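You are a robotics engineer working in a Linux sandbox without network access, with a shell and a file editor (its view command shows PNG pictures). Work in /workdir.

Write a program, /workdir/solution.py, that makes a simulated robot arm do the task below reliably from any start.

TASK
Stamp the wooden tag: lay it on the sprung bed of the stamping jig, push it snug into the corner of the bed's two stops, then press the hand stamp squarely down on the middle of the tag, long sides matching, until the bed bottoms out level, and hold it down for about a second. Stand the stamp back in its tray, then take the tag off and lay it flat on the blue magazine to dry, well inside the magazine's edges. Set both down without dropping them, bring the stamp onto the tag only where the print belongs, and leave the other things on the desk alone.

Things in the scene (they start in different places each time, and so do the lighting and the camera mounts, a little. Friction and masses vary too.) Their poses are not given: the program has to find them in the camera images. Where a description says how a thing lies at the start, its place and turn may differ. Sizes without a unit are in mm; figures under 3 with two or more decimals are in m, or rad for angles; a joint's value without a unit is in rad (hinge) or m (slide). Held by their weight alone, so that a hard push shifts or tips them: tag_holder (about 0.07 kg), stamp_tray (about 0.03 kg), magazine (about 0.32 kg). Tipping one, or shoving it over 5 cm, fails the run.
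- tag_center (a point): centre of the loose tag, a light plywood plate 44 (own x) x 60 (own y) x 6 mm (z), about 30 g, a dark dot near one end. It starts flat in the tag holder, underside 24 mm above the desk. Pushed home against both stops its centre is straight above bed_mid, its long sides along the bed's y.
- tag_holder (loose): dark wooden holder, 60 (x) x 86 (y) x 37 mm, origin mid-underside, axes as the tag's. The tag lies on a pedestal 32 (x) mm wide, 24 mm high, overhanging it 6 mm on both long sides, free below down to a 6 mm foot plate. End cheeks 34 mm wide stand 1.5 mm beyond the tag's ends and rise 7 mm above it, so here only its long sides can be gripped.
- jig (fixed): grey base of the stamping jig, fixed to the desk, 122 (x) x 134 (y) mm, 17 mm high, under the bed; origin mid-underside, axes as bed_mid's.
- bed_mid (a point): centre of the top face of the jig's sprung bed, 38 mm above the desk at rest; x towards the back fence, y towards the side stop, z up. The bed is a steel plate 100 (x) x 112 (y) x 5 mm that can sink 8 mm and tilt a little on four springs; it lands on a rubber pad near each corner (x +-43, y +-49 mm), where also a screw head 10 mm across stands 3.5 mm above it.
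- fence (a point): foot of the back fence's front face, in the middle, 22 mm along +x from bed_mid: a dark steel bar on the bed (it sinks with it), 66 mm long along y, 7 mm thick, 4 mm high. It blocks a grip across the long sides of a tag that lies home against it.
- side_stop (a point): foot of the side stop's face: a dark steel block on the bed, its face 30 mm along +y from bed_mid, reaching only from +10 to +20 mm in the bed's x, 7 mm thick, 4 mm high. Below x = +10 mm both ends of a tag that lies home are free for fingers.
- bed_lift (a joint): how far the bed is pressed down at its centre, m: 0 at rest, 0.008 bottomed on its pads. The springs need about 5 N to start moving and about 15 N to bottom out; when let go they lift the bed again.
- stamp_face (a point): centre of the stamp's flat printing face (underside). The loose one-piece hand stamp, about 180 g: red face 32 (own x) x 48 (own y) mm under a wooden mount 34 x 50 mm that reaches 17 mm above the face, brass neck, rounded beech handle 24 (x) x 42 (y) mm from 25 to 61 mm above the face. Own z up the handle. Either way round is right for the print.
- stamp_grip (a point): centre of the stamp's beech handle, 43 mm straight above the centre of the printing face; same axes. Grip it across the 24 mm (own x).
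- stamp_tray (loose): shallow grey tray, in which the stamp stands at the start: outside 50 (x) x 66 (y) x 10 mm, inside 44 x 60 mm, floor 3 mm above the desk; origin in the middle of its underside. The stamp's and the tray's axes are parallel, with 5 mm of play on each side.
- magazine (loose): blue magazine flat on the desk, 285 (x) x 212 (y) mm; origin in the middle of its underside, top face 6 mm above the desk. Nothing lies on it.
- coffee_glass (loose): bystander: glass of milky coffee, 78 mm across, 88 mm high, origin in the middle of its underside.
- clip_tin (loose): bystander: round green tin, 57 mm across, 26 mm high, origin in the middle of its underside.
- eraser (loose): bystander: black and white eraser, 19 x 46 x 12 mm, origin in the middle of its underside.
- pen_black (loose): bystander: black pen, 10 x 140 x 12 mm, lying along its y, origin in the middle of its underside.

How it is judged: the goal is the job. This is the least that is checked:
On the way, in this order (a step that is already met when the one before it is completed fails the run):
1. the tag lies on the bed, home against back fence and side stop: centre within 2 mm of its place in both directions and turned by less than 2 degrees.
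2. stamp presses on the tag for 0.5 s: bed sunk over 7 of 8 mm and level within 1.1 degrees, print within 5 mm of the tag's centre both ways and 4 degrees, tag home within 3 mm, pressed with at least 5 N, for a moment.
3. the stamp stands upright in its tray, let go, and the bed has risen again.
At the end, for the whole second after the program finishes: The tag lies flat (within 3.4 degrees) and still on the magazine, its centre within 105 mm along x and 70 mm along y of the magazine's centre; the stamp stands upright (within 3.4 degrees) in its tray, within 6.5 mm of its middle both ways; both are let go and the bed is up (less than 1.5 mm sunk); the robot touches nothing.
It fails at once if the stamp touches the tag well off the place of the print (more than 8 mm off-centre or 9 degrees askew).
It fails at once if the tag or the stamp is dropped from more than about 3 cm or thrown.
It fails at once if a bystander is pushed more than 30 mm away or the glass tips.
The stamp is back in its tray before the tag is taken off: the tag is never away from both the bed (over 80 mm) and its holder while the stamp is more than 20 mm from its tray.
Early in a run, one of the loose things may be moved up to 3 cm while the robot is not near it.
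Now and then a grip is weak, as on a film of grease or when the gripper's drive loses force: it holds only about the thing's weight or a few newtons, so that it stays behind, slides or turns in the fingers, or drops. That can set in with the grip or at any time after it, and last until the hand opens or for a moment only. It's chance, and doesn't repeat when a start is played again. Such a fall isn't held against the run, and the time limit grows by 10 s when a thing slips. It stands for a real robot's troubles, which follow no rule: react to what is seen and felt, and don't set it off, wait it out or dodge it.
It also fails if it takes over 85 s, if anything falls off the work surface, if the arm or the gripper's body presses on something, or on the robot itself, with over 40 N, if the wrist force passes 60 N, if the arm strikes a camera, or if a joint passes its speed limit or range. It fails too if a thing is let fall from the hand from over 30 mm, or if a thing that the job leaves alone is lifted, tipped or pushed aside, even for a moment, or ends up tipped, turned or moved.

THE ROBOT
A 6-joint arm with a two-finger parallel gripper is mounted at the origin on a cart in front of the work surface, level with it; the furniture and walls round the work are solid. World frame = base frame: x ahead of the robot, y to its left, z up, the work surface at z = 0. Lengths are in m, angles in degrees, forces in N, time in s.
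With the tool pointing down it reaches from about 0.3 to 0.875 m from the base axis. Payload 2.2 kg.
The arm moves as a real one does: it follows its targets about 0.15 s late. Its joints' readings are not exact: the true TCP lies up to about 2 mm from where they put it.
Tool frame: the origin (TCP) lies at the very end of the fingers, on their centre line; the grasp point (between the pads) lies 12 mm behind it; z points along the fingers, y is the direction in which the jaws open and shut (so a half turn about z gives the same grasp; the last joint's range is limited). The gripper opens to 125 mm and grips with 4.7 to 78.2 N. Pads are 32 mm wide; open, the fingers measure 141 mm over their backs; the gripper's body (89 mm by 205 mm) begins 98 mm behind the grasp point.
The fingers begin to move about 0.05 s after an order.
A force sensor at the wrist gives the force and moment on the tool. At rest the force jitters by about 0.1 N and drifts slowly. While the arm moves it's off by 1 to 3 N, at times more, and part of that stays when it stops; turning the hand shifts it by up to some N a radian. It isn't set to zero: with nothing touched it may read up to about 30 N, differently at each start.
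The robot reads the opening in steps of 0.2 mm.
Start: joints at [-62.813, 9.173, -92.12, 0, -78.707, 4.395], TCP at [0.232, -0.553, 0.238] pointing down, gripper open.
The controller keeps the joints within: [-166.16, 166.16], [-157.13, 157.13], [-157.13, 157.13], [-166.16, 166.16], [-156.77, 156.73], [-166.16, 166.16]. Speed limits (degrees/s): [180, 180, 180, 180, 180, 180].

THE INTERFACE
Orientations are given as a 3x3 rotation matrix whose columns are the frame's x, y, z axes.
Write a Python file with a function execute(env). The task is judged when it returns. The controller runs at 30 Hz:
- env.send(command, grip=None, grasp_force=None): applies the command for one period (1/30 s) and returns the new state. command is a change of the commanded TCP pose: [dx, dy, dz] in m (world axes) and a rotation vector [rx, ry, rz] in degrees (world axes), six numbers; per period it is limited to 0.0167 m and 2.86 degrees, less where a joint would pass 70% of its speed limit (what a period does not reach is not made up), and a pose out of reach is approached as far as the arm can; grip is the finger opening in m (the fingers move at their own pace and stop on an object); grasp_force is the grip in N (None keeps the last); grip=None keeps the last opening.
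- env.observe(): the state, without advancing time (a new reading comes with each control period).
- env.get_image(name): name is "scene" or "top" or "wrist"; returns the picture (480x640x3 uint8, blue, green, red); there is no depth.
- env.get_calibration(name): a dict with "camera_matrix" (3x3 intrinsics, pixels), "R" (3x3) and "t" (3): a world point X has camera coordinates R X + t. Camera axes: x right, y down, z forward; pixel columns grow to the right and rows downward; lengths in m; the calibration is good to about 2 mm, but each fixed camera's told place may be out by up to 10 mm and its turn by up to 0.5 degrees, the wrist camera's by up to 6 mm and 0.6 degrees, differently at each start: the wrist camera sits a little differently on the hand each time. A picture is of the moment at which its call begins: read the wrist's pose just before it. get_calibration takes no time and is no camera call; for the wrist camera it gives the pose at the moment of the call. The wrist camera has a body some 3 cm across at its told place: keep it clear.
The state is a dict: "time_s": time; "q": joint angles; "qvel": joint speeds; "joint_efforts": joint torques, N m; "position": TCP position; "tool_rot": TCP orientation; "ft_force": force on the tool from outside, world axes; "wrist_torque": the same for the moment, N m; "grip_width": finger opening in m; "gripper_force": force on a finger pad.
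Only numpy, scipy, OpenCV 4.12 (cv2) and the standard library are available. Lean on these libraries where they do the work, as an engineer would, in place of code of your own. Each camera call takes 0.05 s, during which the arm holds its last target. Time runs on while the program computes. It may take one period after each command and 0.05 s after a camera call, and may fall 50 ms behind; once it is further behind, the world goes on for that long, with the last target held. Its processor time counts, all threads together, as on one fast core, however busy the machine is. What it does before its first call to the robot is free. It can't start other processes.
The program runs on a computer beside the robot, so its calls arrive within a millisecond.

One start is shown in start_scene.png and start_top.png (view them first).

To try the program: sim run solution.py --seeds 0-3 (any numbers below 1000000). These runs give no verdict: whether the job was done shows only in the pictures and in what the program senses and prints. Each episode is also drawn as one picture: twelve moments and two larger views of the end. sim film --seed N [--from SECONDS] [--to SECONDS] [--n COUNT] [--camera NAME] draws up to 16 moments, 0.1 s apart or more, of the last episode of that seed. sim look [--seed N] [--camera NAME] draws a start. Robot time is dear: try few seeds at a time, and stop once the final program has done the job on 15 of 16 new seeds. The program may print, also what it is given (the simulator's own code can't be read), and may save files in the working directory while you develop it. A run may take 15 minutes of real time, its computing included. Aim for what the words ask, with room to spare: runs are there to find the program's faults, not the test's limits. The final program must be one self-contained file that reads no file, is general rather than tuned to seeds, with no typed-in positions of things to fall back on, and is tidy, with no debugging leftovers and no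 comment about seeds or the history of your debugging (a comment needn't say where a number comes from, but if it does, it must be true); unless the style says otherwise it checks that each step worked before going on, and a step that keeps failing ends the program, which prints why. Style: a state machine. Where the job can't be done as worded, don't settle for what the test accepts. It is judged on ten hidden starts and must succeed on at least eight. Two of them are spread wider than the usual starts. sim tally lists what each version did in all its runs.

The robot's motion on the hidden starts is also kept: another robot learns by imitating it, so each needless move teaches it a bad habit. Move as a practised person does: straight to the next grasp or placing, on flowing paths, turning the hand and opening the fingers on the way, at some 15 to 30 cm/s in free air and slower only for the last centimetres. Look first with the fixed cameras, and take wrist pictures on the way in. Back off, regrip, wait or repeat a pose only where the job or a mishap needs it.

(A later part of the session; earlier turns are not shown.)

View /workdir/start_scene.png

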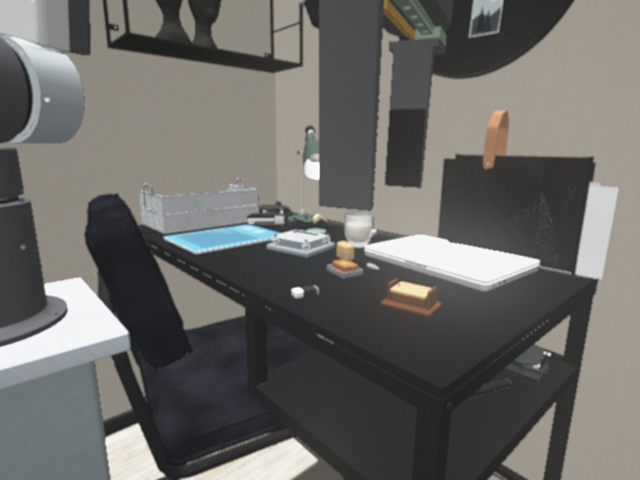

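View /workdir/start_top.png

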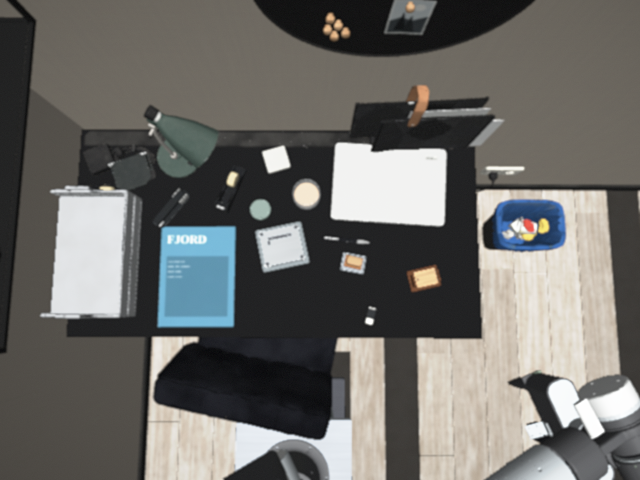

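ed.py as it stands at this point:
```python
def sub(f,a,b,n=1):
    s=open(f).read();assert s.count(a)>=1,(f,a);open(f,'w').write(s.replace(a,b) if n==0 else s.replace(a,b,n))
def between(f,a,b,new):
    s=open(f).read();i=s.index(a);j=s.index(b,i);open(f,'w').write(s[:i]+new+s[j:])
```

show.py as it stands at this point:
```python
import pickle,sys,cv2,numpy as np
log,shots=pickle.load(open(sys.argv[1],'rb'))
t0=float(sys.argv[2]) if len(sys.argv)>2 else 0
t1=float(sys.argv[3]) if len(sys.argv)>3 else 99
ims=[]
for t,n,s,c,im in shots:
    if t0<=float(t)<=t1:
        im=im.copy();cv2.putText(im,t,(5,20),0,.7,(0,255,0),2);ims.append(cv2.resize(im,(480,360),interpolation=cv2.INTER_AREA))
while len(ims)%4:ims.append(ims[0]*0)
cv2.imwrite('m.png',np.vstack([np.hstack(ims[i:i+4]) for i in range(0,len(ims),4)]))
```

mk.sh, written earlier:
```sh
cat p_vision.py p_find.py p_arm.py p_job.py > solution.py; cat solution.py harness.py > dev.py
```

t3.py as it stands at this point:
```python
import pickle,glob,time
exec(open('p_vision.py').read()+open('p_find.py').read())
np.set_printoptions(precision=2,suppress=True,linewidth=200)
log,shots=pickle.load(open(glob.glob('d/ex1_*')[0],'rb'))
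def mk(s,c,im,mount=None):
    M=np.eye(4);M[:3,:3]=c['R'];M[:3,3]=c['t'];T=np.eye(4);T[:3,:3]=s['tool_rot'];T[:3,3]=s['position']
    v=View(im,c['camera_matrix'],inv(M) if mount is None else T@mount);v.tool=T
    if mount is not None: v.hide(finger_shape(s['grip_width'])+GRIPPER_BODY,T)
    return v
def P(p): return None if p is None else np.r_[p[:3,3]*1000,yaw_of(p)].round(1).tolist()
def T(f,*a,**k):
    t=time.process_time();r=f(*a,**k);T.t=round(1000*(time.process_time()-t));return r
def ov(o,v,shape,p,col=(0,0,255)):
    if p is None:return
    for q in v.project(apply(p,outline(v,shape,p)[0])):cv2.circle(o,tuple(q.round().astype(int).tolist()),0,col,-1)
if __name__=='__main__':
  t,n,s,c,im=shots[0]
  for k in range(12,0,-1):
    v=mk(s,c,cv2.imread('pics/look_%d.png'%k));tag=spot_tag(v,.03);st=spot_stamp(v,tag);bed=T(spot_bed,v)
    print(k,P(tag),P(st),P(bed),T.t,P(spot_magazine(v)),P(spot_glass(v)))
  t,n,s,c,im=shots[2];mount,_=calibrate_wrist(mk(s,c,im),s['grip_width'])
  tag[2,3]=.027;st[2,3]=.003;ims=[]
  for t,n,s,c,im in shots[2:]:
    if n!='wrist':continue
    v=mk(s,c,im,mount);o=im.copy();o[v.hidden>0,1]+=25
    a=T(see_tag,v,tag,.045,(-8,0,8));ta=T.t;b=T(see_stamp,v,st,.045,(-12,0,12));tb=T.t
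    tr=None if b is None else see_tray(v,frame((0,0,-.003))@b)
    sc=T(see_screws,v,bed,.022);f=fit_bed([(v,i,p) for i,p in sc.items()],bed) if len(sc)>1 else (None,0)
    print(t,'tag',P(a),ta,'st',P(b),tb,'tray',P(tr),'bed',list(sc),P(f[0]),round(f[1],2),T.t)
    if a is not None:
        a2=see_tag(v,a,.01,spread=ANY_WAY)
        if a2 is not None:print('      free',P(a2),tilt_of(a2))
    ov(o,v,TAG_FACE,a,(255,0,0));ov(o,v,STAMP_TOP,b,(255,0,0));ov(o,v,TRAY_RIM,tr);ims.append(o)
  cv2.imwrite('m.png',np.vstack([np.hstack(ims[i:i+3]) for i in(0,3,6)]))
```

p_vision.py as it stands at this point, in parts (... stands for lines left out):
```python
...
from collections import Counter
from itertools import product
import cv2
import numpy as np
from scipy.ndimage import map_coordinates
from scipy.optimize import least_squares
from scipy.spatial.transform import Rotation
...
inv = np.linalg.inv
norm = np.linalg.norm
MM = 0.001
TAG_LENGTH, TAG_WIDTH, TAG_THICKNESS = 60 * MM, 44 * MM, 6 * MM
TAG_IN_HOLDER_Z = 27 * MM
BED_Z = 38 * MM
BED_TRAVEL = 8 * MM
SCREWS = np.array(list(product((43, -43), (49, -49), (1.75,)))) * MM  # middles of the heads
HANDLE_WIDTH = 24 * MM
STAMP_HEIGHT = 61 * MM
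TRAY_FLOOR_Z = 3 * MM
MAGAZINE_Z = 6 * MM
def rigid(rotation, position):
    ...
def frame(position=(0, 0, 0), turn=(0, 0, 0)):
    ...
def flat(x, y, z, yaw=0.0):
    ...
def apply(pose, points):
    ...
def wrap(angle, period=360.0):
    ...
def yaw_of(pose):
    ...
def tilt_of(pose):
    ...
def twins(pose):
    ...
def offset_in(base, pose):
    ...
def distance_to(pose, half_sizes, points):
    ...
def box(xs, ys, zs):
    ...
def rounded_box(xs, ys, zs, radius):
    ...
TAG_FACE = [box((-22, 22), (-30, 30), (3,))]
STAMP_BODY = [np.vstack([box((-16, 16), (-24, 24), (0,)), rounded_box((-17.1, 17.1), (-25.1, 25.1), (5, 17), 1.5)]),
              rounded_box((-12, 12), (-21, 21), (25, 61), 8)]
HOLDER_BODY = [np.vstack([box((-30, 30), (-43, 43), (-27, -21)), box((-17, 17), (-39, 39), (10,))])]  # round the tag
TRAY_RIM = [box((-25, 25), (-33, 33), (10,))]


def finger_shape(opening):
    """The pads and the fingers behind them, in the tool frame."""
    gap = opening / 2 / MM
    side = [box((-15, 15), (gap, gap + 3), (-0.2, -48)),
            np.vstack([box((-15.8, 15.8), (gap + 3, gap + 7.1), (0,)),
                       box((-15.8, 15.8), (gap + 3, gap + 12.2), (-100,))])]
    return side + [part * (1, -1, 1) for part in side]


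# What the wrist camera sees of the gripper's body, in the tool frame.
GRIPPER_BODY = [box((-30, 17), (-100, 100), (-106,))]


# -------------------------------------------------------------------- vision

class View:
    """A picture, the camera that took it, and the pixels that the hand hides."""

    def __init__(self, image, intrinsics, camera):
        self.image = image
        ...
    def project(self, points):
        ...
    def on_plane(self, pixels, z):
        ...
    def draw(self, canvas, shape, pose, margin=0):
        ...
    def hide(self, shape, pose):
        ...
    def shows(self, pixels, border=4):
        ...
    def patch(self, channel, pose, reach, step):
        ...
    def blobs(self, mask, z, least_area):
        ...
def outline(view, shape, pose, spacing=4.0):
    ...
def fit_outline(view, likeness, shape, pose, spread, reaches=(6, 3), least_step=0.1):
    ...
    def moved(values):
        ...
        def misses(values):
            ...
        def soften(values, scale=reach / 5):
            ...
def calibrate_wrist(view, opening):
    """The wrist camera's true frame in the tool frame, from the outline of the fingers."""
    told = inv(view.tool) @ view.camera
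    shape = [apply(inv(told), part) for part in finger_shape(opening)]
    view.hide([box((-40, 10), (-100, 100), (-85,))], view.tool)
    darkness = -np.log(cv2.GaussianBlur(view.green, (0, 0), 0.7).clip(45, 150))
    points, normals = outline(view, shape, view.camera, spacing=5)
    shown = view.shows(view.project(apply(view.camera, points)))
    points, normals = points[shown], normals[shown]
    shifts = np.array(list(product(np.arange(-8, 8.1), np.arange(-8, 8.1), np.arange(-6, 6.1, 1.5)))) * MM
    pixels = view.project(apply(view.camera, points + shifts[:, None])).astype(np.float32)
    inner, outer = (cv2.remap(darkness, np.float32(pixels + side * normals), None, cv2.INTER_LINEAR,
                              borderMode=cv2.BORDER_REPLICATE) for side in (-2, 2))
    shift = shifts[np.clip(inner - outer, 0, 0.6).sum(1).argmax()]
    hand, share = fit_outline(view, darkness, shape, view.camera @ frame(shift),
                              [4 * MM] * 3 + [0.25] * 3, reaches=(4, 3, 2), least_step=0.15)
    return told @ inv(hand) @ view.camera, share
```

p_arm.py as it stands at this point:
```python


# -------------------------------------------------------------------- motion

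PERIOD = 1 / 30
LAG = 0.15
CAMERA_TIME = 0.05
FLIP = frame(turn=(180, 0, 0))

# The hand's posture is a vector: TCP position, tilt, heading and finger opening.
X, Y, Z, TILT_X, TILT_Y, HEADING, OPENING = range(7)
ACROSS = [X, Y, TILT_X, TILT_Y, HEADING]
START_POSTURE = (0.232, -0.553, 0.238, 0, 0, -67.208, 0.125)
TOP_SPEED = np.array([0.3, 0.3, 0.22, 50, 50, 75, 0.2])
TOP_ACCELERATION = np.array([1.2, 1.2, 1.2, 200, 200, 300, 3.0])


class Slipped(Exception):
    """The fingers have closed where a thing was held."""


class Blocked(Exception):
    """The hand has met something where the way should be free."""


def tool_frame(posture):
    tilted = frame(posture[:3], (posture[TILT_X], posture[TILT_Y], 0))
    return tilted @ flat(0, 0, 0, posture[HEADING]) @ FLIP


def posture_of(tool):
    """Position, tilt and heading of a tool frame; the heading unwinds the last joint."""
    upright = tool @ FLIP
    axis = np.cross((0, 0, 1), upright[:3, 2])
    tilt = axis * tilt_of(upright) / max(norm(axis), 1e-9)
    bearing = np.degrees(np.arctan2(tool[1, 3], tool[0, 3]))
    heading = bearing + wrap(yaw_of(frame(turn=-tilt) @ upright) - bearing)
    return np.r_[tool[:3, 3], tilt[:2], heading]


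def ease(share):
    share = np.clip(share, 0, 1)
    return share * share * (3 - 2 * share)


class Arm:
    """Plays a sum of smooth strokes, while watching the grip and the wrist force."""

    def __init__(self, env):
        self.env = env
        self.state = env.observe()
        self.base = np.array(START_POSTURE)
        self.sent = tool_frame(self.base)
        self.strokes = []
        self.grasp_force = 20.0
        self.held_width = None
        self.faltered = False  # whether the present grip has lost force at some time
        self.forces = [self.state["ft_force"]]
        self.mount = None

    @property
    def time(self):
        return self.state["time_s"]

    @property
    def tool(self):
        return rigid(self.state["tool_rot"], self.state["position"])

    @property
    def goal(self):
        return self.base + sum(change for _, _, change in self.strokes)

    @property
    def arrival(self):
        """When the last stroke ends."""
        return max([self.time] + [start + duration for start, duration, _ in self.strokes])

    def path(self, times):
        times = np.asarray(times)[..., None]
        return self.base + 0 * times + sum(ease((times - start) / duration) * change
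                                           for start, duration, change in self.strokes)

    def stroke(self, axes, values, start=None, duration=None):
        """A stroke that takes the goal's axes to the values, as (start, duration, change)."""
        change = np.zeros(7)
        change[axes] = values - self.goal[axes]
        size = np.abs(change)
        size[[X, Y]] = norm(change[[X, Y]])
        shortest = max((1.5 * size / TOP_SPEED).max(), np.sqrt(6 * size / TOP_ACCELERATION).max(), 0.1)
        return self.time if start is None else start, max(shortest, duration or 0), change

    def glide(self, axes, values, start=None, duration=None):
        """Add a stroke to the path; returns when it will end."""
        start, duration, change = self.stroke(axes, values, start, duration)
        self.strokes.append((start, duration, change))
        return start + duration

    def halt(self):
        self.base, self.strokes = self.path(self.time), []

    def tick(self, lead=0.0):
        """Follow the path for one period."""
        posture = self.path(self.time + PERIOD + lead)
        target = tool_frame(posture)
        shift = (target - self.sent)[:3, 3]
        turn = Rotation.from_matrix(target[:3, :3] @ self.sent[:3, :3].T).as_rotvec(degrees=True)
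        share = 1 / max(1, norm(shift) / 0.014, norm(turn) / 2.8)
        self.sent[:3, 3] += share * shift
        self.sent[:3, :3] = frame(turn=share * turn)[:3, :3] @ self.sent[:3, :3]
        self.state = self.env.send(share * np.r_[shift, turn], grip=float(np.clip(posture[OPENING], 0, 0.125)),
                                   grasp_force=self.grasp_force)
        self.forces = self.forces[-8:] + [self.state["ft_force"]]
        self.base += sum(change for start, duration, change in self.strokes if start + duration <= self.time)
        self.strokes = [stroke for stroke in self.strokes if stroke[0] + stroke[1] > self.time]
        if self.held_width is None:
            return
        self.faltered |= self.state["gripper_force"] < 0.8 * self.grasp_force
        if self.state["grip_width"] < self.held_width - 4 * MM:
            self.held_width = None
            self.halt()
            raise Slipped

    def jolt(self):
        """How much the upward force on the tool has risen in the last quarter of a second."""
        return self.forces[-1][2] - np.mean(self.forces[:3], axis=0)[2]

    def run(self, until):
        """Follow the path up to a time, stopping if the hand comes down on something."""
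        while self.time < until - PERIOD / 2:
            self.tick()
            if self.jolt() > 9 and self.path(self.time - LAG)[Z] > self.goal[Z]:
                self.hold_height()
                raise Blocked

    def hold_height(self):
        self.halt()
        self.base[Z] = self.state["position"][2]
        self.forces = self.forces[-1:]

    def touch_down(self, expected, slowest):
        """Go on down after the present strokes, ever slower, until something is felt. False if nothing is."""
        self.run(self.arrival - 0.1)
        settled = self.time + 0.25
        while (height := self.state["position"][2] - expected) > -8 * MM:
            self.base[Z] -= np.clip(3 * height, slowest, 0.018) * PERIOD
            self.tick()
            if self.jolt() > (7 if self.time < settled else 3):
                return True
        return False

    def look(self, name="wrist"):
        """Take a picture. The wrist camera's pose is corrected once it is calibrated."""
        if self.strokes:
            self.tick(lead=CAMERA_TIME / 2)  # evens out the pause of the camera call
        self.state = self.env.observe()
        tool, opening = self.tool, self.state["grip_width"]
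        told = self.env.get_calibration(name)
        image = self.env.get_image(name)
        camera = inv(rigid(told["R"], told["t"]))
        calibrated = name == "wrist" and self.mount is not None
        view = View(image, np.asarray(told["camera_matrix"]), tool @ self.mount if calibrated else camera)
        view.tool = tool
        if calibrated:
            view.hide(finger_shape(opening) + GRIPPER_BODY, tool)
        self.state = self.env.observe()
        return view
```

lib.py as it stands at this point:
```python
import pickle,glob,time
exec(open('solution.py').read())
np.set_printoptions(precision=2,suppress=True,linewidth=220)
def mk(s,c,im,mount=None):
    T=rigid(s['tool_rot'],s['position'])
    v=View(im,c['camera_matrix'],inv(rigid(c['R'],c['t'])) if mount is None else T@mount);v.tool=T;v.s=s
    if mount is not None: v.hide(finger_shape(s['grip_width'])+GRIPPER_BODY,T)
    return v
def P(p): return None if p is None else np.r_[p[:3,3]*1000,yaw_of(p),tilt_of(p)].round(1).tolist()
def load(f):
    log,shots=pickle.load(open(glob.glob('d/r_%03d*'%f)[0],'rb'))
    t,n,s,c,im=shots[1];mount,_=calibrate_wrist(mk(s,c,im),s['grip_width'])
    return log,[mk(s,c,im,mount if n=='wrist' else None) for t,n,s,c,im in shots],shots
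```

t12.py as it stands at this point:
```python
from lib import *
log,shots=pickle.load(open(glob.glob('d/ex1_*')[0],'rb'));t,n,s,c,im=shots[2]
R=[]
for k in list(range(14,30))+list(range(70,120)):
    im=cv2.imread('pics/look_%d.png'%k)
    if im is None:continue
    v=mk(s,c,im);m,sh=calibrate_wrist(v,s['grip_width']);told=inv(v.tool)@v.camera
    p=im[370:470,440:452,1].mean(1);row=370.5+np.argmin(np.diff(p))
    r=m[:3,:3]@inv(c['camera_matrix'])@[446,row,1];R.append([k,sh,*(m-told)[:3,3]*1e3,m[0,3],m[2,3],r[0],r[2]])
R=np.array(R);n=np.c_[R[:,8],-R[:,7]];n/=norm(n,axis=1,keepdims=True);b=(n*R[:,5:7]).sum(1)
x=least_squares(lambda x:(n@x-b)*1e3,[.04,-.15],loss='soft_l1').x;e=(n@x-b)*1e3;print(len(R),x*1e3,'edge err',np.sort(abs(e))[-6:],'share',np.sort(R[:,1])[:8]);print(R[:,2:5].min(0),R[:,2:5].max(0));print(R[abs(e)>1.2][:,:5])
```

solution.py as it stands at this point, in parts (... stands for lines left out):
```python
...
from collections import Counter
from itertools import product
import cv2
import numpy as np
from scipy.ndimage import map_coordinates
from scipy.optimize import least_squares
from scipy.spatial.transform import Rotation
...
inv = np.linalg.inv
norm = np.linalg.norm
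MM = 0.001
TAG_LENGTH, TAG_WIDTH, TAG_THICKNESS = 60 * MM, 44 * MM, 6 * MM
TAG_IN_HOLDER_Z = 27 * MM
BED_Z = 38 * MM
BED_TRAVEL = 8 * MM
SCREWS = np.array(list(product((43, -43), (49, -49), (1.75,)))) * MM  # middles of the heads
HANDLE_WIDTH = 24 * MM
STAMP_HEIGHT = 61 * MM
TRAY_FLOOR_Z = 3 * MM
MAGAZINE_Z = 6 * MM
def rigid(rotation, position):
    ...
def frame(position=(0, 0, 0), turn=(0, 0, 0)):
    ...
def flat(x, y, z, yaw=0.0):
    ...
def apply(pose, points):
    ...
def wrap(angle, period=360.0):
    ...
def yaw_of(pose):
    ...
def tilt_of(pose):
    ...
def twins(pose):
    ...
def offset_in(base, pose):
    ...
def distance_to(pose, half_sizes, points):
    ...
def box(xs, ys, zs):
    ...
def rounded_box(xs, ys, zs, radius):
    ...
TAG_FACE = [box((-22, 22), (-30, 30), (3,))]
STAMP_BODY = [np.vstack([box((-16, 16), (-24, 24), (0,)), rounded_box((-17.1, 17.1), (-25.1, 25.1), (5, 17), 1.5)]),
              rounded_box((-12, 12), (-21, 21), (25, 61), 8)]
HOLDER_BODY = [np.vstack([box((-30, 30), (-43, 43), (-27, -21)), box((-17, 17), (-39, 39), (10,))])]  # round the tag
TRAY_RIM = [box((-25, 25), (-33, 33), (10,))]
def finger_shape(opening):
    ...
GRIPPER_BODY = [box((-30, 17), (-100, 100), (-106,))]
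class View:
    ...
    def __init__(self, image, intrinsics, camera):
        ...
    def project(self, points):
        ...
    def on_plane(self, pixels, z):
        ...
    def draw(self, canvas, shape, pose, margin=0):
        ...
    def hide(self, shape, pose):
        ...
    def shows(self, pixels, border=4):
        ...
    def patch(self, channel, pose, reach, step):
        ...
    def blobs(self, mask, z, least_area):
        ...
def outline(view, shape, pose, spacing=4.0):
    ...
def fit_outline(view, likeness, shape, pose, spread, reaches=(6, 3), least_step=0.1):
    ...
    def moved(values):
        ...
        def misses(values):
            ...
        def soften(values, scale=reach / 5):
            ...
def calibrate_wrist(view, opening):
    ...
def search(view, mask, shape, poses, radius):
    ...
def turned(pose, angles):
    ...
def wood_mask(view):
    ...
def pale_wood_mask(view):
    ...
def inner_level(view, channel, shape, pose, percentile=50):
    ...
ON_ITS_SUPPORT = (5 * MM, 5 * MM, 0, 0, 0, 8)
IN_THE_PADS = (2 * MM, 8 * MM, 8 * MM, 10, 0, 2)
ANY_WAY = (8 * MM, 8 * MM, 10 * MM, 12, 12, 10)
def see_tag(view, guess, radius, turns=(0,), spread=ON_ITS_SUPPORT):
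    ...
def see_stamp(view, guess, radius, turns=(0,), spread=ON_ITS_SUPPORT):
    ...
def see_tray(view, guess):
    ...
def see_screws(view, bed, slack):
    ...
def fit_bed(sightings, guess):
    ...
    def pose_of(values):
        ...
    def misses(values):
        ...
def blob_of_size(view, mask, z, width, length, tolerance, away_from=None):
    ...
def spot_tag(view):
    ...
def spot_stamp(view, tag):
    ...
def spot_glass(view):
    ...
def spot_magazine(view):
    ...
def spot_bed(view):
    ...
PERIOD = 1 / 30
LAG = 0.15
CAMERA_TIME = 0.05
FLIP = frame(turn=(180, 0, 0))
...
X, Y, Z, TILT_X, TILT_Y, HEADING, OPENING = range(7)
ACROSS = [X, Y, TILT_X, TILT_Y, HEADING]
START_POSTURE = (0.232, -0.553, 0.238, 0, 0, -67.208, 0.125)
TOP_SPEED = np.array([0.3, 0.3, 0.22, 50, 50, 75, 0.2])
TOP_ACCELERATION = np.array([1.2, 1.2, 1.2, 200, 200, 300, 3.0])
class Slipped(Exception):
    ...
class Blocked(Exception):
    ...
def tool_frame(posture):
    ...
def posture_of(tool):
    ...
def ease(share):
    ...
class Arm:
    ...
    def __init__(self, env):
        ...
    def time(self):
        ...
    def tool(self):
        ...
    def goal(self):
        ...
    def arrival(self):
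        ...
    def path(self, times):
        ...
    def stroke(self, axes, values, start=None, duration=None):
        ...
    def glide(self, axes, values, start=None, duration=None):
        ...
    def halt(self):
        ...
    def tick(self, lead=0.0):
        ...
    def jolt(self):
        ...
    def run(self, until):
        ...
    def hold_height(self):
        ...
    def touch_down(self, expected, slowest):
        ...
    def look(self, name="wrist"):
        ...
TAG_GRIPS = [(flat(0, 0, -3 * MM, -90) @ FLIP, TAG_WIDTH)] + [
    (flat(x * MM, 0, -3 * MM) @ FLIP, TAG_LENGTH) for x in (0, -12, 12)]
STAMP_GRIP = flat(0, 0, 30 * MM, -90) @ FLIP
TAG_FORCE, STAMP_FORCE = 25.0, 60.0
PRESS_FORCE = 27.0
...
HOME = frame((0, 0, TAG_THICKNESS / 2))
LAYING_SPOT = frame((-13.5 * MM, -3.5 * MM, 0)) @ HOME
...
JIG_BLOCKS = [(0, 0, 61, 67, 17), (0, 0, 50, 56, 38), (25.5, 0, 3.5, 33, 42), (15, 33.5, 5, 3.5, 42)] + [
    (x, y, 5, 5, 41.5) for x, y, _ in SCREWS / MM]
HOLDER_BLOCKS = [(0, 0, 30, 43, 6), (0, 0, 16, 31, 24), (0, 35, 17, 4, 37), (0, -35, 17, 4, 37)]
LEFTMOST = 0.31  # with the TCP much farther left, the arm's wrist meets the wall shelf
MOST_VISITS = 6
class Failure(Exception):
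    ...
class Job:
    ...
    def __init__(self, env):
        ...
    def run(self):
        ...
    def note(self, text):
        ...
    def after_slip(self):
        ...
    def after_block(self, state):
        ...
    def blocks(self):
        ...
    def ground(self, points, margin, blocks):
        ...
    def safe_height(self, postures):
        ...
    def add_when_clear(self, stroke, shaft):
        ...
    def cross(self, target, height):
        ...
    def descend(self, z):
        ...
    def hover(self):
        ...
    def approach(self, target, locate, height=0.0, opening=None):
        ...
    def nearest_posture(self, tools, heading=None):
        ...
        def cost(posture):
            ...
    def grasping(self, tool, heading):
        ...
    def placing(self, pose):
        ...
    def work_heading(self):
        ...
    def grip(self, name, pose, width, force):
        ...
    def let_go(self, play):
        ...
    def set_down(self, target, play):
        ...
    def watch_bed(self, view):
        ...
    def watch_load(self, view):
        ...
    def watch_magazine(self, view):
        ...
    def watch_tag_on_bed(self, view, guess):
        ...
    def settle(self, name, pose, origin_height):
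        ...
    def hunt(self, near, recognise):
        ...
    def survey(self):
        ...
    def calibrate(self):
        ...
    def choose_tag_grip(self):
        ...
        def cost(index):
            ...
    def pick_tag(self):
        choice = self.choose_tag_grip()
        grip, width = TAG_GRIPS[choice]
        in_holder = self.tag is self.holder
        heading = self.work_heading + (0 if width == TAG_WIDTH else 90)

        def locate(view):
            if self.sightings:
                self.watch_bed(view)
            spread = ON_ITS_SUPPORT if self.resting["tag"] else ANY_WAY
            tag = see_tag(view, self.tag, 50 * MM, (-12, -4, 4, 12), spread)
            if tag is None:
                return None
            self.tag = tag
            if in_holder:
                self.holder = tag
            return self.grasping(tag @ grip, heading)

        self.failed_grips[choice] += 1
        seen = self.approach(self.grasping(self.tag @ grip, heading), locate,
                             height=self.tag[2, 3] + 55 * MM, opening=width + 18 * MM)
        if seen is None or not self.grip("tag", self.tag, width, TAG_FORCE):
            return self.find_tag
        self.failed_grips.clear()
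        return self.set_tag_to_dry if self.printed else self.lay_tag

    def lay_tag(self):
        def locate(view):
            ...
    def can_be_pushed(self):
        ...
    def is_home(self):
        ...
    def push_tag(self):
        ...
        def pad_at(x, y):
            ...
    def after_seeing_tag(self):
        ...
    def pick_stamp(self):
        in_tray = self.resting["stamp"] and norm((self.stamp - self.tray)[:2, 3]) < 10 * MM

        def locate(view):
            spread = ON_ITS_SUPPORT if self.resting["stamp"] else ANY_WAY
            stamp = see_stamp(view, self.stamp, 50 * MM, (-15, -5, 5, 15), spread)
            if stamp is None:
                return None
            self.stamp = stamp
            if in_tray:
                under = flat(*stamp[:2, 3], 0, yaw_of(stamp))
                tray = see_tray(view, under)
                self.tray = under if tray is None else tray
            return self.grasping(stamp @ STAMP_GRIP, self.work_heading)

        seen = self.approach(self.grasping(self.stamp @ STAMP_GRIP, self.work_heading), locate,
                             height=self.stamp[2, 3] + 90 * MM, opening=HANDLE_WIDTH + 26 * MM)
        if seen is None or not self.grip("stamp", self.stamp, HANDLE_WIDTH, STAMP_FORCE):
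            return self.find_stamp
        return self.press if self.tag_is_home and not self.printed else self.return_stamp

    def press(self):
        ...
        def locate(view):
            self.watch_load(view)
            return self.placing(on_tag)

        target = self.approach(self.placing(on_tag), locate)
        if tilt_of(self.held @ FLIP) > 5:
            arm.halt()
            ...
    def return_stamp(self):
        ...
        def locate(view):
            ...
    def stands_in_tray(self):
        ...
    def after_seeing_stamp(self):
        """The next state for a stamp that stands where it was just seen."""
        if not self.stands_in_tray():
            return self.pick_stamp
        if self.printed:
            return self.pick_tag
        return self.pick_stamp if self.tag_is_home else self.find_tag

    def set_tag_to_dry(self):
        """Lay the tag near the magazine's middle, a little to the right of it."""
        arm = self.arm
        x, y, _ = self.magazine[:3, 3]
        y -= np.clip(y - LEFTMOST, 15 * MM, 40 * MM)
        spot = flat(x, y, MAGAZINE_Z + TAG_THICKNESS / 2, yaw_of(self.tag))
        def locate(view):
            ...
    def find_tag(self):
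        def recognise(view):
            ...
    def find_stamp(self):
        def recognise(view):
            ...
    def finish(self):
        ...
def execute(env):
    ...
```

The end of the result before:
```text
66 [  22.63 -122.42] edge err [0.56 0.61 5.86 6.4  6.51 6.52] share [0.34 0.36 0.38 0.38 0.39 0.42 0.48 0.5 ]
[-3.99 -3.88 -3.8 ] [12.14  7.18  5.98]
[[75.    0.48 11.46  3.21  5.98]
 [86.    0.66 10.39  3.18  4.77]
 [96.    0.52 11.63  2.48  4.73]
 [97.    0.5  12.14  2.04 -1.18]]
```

```bash
cd /workdir; python3 - <<'E'
from ed import *
V='p_vision.py'
between(V,'def finger_shape','# -------------------------------------------------------------------- vision','''def hand_shape(opening):
    """Pads, fingers and the gripper's body as the wrist camera sees them, in the tool frame."""
    gap = opening / 2 / MM
    side = [box((-15, 15), (gap, gap + 3), (-0.2, -48)),
            np.vstack([box((-15.8, 15.8), (gap + 3, gap + 7.1), (0,)),
                       box((-15.8, 15.8), (gap + 3, gap + 12.2), (-100,))])]
    return side + [part * (1, -1, 1) for part in side] + [box((-10, 22.6), (-70, 70), (-122.4,))]


''')
sub(V,'''finger_shape(opening)]
    view.hide([box((-40, 10), (-100, 100), (-85,))], view.tool)
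''','''hand_shape(opening)]
''')
sub(V,'for side in (-2, 2))','for side in (-2.3, 2.3))')
sub(V,'from the outline of the fingers','from the outline of the hand')
sub(V,'spacing=5)','spacing=6)')
sub('p_arm.py','finger_shape(opening) + GRIPPER_BODY','hand_shape(opening)')
sub('lib.py',"finger_shape(s['grip_width'])+GRIPPER_BODY","hand_shape(s['grip_width'])")
E
sh mk.sh; python3 t12.py; cat > t13.py <<'E'
from lib import *
log,shots=pickle.load(open(glob.glob('d/ex1_*')[0],'rb'))
t,n,s,c,im=shots[2];v=mk(s,c,im);told=inv(v.tool)@v.camera
true=told.copy();true[:3,:3]=frame(turn=(-.17,-.04,.2))[:3,:3]@told[:3,:3];true[:3,3]+=np.array([2.64,4.6,2.04])*MM
for t,n,s,c,im in shots[2:5]+shots[7:12]:
    t0=time.process_time();m,sh=calibrate_wrist(mk(s,c,im),s['grip_width']);print(t,(true@inv(m))[:3,3]*1000,Rotation.from_matrix((true@inv(m))[:3,:3]).as_rotvec(degrees=True),sh,time.process_time()-t0)
E
OMP_NUM_THREADS=1 python3 t13.py
```

```text
66 [  21.65 -120.8 ] edge err [0.11 0.12 0.12 0.13 0.13 0.14] share [0.4  0.42 0.44 0.44 0.44 0.47 0.47 0.48]
[-4.87 -3.28 -4.46] [8.01 6.44 6.2 ]
[]
start [-0.07  0.22 -0.12] [-0.4  -0.02 -0.03] 0.4774193548387097 0.057310300000000036
mv [-0.35 -0.14 -0.48] [-0.15 -0.27 -0.02] 0.4368932038834951 0.05163129999999999
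mv [-0.06  0.18  0.4 ] [0.14 0.15 0.11] 0.3954983922829582 0.0509926
st14 [-0.31  0.06 -0.72] [-0.21 -0.29 -0.15] 0.42356687898089174 0.052248740000000016
st9 [ 0.86 -0.78 -1.58] [ 0.03 -0.05  0.02] 0.3173076923076923 0.05188092
mvj [-0.19  0.2   0.11] [ 0.07  0.05 -0.01] 0.24919093851132687 0.05069606000000004
mvj [-5.91  4.5   8.38] [-0.03 -0.03 -0.1 ] 0.16987179487179488 0.05255014999999996
j14 [-3.03 -3.02  3.92] [-0.01 -0.08  0.04] 0.1551155115511551 0.05323328000000005
```

```bash
cd /workdir; python3 - <<'E'
from ed import *
sub('p_vision.py','''    shifts = np.array(list(product(np.arange(-8, 8.1), np.arange(-8, 8.1), np.arange(-6, 6.1, 1.5)))) * MM''','''    shifts = box(np.arange(-8, 8.1), np.arange(-9, 9.1), np.arange(-7, 7.1, 2))''')
E
sh mk.sh; cat >> t12.py <<'E'
ks=[75,86,96,97]+list(R[np.argsort(R[:,1])[:5],0].astype(int));ims=[]
for k in ks:
    im=cv2.imread('pics/look_%d.png'%k);m,sh=calibrate_wrist(mk(s,c,im),s['grip_width']);v2=View(im,c['camera_matrix'],m);p,_=outline(v2,hand_shape(.125),np.eye(4));o=(255*(im/255.)**.6).astype(np.uint8)
    for q in v2.project(p):cv2.circle(o,tuple(q.round().astype(int).tolist()),0,(0,0,255),-1)
    ims.append(o[220:470])
cv2.imwrite('m.png',np.vstack([np.hstack(ims[i:i+3]) for i in range(0,9,3)]))
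E
python3 t12.py
cat > faults.py <<'E'


# scripted mishaps: the load is put somewhere awkward from a low height, and the job is told it slipped
def _drop(j,pose,lift=0.012):
    a=j.arm;t=j.placing(pose);j.cross(t,0);j.descend(t[Z]+lift);a.run(a.arrival+.2)
    print('   DROP at',P(pose));a.held_width=None;w=a.state['grip_width'];a.base[OPENING]=w+.004;a.run(a.time+.5);a.run(a.glide([Z],max(.07,a.goal[Z]+.04))) ;raise Slipped
def _inject(name,places):
    f=getattr(Job,name);places=list(places)
    def g(j):
        if places:
            p=places.pop(0)
            if p: _drop(j,*p(j))
        return f(j)
    g.__name__=name;setattr(Job,name,g)
def B(j,x,y,z,yaw=0): return j.bed@flat(x*MM,y*MM,z*MM,yaw)
MOST_VISITS=12
E
cat dev.py faults.py > f1.py; cat >> f1.py <<'E'
_inject('lay_tag',[lambda j:(j.holder@flat(.006,.012,.013,25),.004),lambda j:(B(j,10,-150,-35,40),),lambda j:(B(j,14,-5,7,20),.004),lambda j:(B(j,0,-85,-10,0),.012),lambda j:(B(j,-16,-7,3,3),.003)])
_inject('set_tag_to_dry',[lambda j:(B(j,0,125,-26,30),.01)])
E
cat dev.py faults.py > f2.py; cat >> f2.py <<'E'
_inject('press',[lambda j:(j.tray@flat(.009,.004,.010,8),.003),lambda j:(B(j,0,-150,-38,30),.015),lambda j:(B(j,2,-3,6,2),.004)])
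_inject('return_stamp',[None,lambda j:(B(j,0,0,6,0),.002)])
E
sim run f1.py --seeds 4-4; sim run f2.py --seeds 9-9
```

View /workdir/m.png

```text
66 [  21.69 -120.85] edge err [0.1  0.11 0.12 0.13 0.13 0.14] share [0.39 0.41 0.43 0.44 0.45 0.47 0.47 0.47]
[-4.88 -3.28 -5.4 ] [7.93 6.41 6.2 ]
[]
seed 4: ran (48.65 s, 0.28 s of it while the program computed)
  peaks (forces smoothed over 0.04 s; joint_speed as a share of its limit): {'wrist_N': 26.58, 'joint_speed': 0.43}
  printed:
      0.0 s  survey
          magazine [543.4, 260.0, 6.0, -87.2, 0.0]
      0.1 s  calibrate
      0.1 s  pick_tag
          grip True err [ 0.7 -0.6  1.4] held [-0.5, 0.0, -1.6, -90.0, 0.1] w 43.7
      2.2 s  lay_tag
       DROP at [436.0, -372.9, 40.0, 18.1, 0.0]
      4.2 s  the tag has slipped out of the fingers
      4.2 s  find_tag
          settle [437.0, -374.1, 34.3, 17.5, 11.1] [437.0, -374.1, 34.3, 17.5, 11.1] {'tag': np.False_, 'stamp': True}
      5.1 s  pick_tag
          grip True err [ 1.3 -0.5  1.7] held [-0.5, 0.0, -1.2, -90.0, 0.1] w 43.7
      6.3 s  lay_tag
       DROP at [581.4, -164.7, 3.0, 56.0, 0.0]
      9.1 s  the tag has slipped out of the fingers
      9.1 s  find_tag
          settle [582.7, -166.8, 2.9, 56.2, 1.8] [582.7, -166.8, 3.0, 56.2, 0.0] {'tag': np.True_, 'stamp': True}
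     10.0 s  pick_tag
          grip True err [ 1.9 -0.2  2.1] held [-1.7, 0.0, -0.9, -90.0, 0.1] w 43.7
     11.1 s  lay_tag
       DROP at [545.2, -24.3, 45.0, 36.0, 0.0]
     13.3 s  the tag has slipped out of the fingers
     13.3 s  find_tag
          settle [546.9, -26.3, 44.8, 35.2, 8.0] [546.9, -26.3, 44.8, 35.2, 8.0] {'tag': np.False_, 'stamp': True}
     14.2 s  pick_tag
          grip True err [1.2 0.  1.9] held [-1.2, 0.0, -1.2, 0.0, 0.1] w 59.7
     16.6 s  lay_tag
       DROP at [559.9, -110.9, 28.3, 15.6, 0.0]
     18.7 s  the tag has slipped out of the fingers
     18.7 s  find_tag
          settle [561.7, -113.9, 14.1, 13.0, 17.2] [561.7, -113.9, 14.1, 13.0, 17.2] {'tag': np.False_, 'stamp': True}
     19.5 s  pick_tag
          grip True err [ 1.3 -0.4  1.3] held [-0.2, 0.0, -1.5, -90.0, 0.1] w 43.7
     22.0 s  lay_tag
       DROP at [523.5, -40.3, 40.1, 18.6, 0.0]
     24.2 s  the tag has slipped out of the fingers
     24.2 s  find_tag
          settle [524.8, -42.3, 39.2, 18.5, 1.9] [524.8, -42.3, 39.7, 18.5, 0.0] {'tag': np.True_, 'stamp': True}
     25.1 s  push_tag
          onbed True [0.1, -0.8, 3.0, -0.0, 0.0] bed [536.8, -29.6, 36.9, 15.6, 0.0]
     27.4 s  pick_stamp
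          grip True err [ 0.9 -0.7  1.8] held [-1.0, 0.0, 31.8, -90.0, 0.1] w 23.8
     29.5 s  press
          touch True 0.6 4.6N
     33.7 s  return_stamp
          touch True -0.0 3.8N
          magazine [561.2, 251.2, 6.0, -87.3, 0.0]
          tray True [1.2, -0.4, 3.0, 0.0, 0.0]
          tray True [1.2, -0.4, 3.0, 0.0, 0.0]
     36.8 s  pick_tag
          grip True err [ 1.6 -0.7  1.8] held [10.7, 0.0, -1.2, -0.0, 0.1] w 59.7
     39.1 s  set_tag_to_dry
       DROP at [503.6, 90.9, 11.6, 45.5, 0.0]
     41.5 s  the tag has slipped out of the fingers
     41.5 s  find_tag
          settle [505.1, 90.4, 3.8, 44.8, 1.0] [505.1, 90.4, 3.0, 44.8, 0.0] {'tag': np.True_, 'stamp': True}
     42.2 s  pick_tag
          grip True err [1.6 0.2 1.9] held [-1.0, 0.0, -1.1, -90.0, 0.1] w 43.7
     44.7 s  set_tag_to_dry
          touch True 0.5 5.7N
     47.2 s  finish
          mag [15.5, 0.7, 3.0, 132.0, 0.0]
    d/r_013_2976.pkl
seed 4 drawn, picture: /workdir/pics/film_16_4.png
1 run
seed 9: ran (49.78 s, 0.22 s of it while the program computed)
  peaks (forces smoothed over 0.04 s; joint_speed as a share of its limit): {'wrist_N': 46.64, 'joint_speed': 0.42}
  printed:
      0.0 s  survey
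          magazine [540.0, 299.7, 6.0, -89.6, 0.0]
      0.1 s  calibrate
      0.1 s  pick_tag
          grip True err [ 1.  -0.4  1.3] held [-0.2, 0.0, -1.7, -90.0, 0.1] w 43.7
      3.6 s  lay_tag
          touch True 0.7 3.2N
          onbed True [-11.9, -3.5, 3.0, -0.1, 0.0] bed [525.5, 78.1, 37.2, -10.7, 0.0]
      5.8 s  push_tag
          onbed True [0.1, -0.2, 3.0, -0.0, 0.0] bed [525.5, 78.0, 36.9, -10.7, 0.0]
      7.7 s  pick_stamp
          grip True err [ 0.7 -0.3  1.3] held [-0.4, 0.0, 31.3, -90.0, 0.0] w 23.8
     10.7 s  press
       DROP at [507.3, -383.5, 10.0, 9.8, 0.0]
     12.6 s  the stamp has slipped out of the fingers
     12.6 s  find_stamp
          settle [474.0, -402.9, 68.0, 82.6, 13.6] [474.0, -402.9, 68.0, 82.6, 13.6] {'tag': True, 'stamp': np.False_}
          tray False [-24.9, -14.4, 68.0, 80.8, 13.6]
     13.7 s  pick_stamp
     17.1 s  no firm grip on the stamp
          grip False err [ 0.7 -0.2  0.8] held None w 25.4
     17.3 s  find_stamp
          settle [453.2, -387.5, -50.6, -4.5, 5.9] [453.2, -387.5, -50.6, -4.5, 5.9] {'tag': True, 'stamp': np.False_}
          tray False [-45.2, 1.7, -50.6, -6.3, 5.9]
     18.4 s  pick_stamp
     20.4 s  the hand came down on something
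     20.4 s  find_stamp
          settle [454.7, -394.8, 8.1, 85.7, 4.5] [454.7, -394.8, 8.1, 85.7, 4.5] {'tag': True, 'stamp': np.False_}
          tray False [-43.9, -5.6, 8.1, 83.9, 4.5]
     21.3 s  pick_stamp
     23.8 s  no firm grip on the stamp
          grip False err [ 0.6 -0.2  0.6] held None w 25.2
     24.1 s  find_stamp
          settle [445.5, -389.8, 72.4, 85.6, 15.3] [445.5, -389.8, 72.4, 85.6, 15.3] {'tag': True, 'stamp': np.False_}
          tray False [-53.0, -0.4, 72.4, 83.8, 15.3]
     25.1 s  pick_stamp
     26.8 s  no firm grip on the stamp
          grip False err [ 0.6 -0.2  0.7] held None w 25.2
     27.0 s  find_stamp
          settle [443.0, -392.1, 76.1, 84.6, 15.1] [443.0, -392.1, 76.1, 84.6, 15.1] {'tag': True, 'stamp': np.False_}
          tray False [-55.5, -2.5, 76.1, 82.8, 15.1]
     28.1 s  pick_stamp
     29.7 s  no firm grip on the stamp
          grip False err [ 0.5 -0.2  0.7] held None w 25.2
     30.0 s  find_stamp
          settle [442.6, -391.2, 76.6, 84.8, 15.4] [442.6, -391.2, 76.6, 84.8, 15.4] {'tag': True, 'stamp': np.False_}
          tray False [-56.0, -1.6, 76.6, 83.0, 15.4]
     31.0 s  pick_stamp
     32.7 s  no firm grip on the stamp
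          grip False err [ 0.7 -0.1  0.6] held None w 25.2
     32.9 s  find_stamp
          settle [442.9, -389.6, 76.4, 85.7, 16.2] [442.9, -389.6, 76.4, 85.7, 16.2] {'tag': True, 'stamp': np.False_}
          tray False [-55.6, -0.0, 76.4, 83.9, 16.2]
     34.0 s  pick_stamp
     35.6 s  no firm grip on the stamp
          grip False err [ 0.5 -0.1  0.7] held None w 25.4
     35.9 s  find_stamp
          settle [442.8, -391.9, 75.8, 84.9, 15.3] [442.8, -391.9, 75.8, 84.9, 15.3] {'tag': True, 'stamp': np.False_}
          tray False [-55.8, -2.4, 75.8, 83.2, 15.3]
     36.9 s  pick_stamp
     38.2 s  no firm grip on the stamp
          grip False err [ 0.6 -0.2  0.7] held None w 25.2
     38.5 s  find_stamp
          settle [444.4, -390.7, 75.3, 85.6, 14.3] [444.4, -390.7, 75.3, 85.6, 14.3] {'tag': True, 'stamp': np.False_}
          tray False [-54.1, -1.2, 75.3, 83.9, 14.3]
     39.5 s  pick_stamp
     41.2 s  no firm grip on the stamp
          grip False err [ 0.6 -0.2  0.6] held None w 25.2
     41.4 s  find_stamp
          settle [443.1, -392.1, 75.8, 84.6, 15.0] [443.1, -392.1, 75.8, 84.6, 15.0] {'tag': True, 'stamp': np.False_}
          tray False [-55.5, -2.5, 75.8, 82.8, 15.0]
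     42.5 s  pick_stamp
     44.2 s  no firm grip on the stamp
          grip False err [ 0.5 -0.2  0.6] held None w 25.2
     44.4 s  find_stamp
          settle [442.8, -391.8, 76.4, 84.8, 15.1] [442.8, -391.8, 76.4, 84.8, 15.1] {'tag': True, 'stamp': np.False_}
          tray False [-55.7, -2.3, 76.4, 83.0, 15.1]
     45.4 s  pick_stamp
     47.1 s  no firm grip on the stamp
          grip False err [ 0.5 -0.3  0.7] held None w 25.2
     47.3 s  find_stamp
          settle [442.9, -390.0, 77.0, 82.8, 16.4] [442.9, -390.0, 77.0, 82.8, 16.4] {'tag': True, 'stamp': np.False_}
          tray False [-55.6, -0.4, 77.0, 81.0, 16.4]
    Stopped: the step pick_stamp keeps failing
    d/r_014_2995.pkl
seed 9 drawn, picture: /workdir/pics/film_17_9.png
1 run
```

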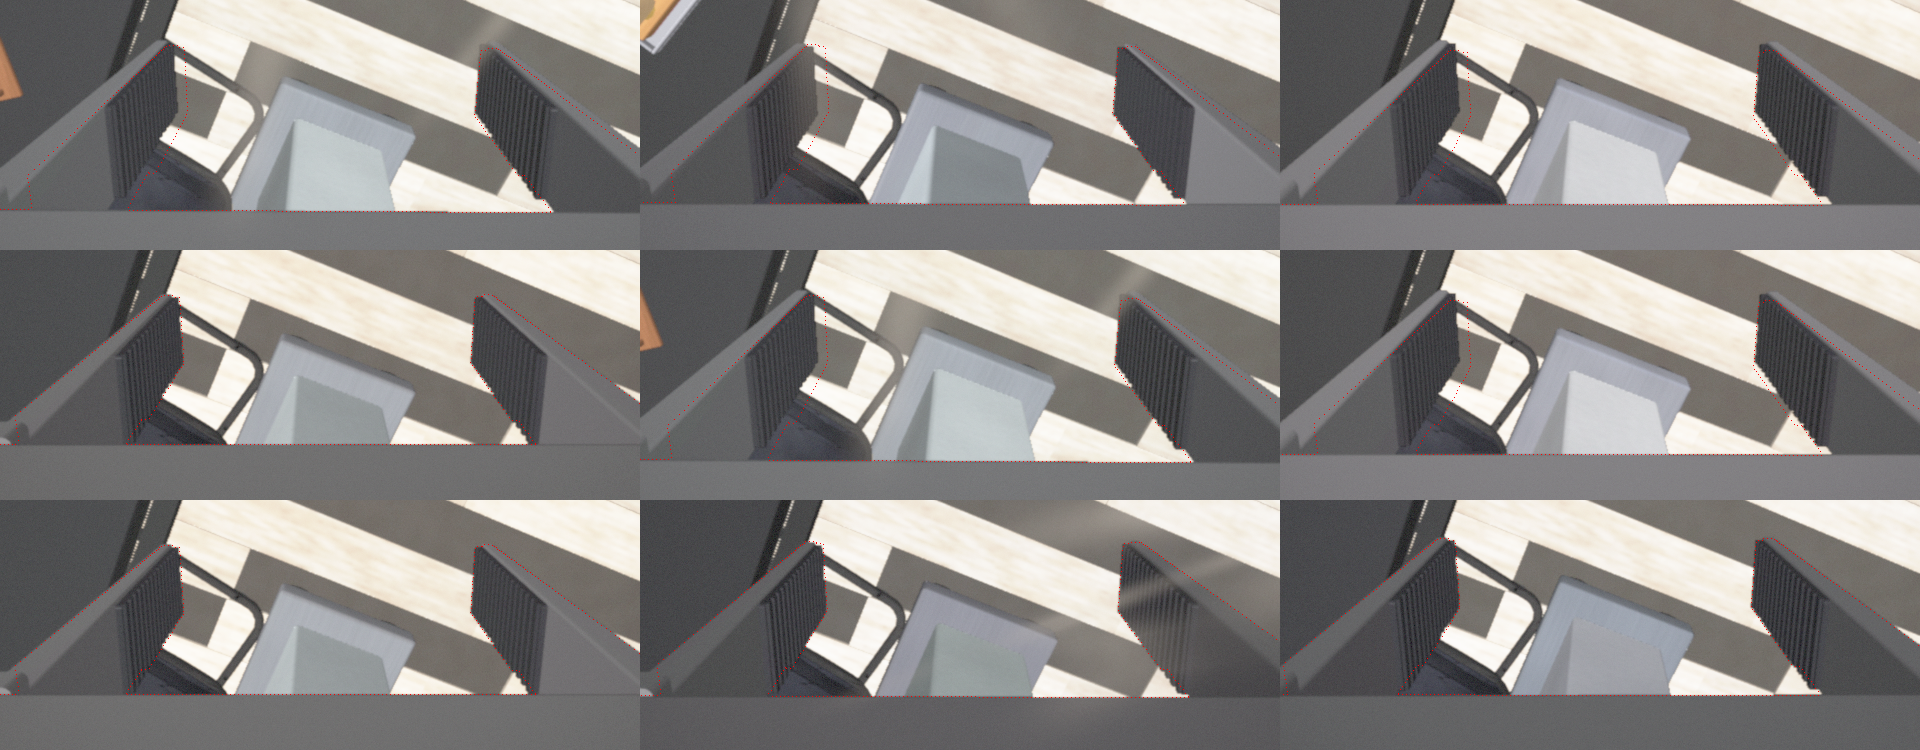

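```bash
cd /workdir; python3 show.py d/r_014* 12 30
```

View /workdir/m.png

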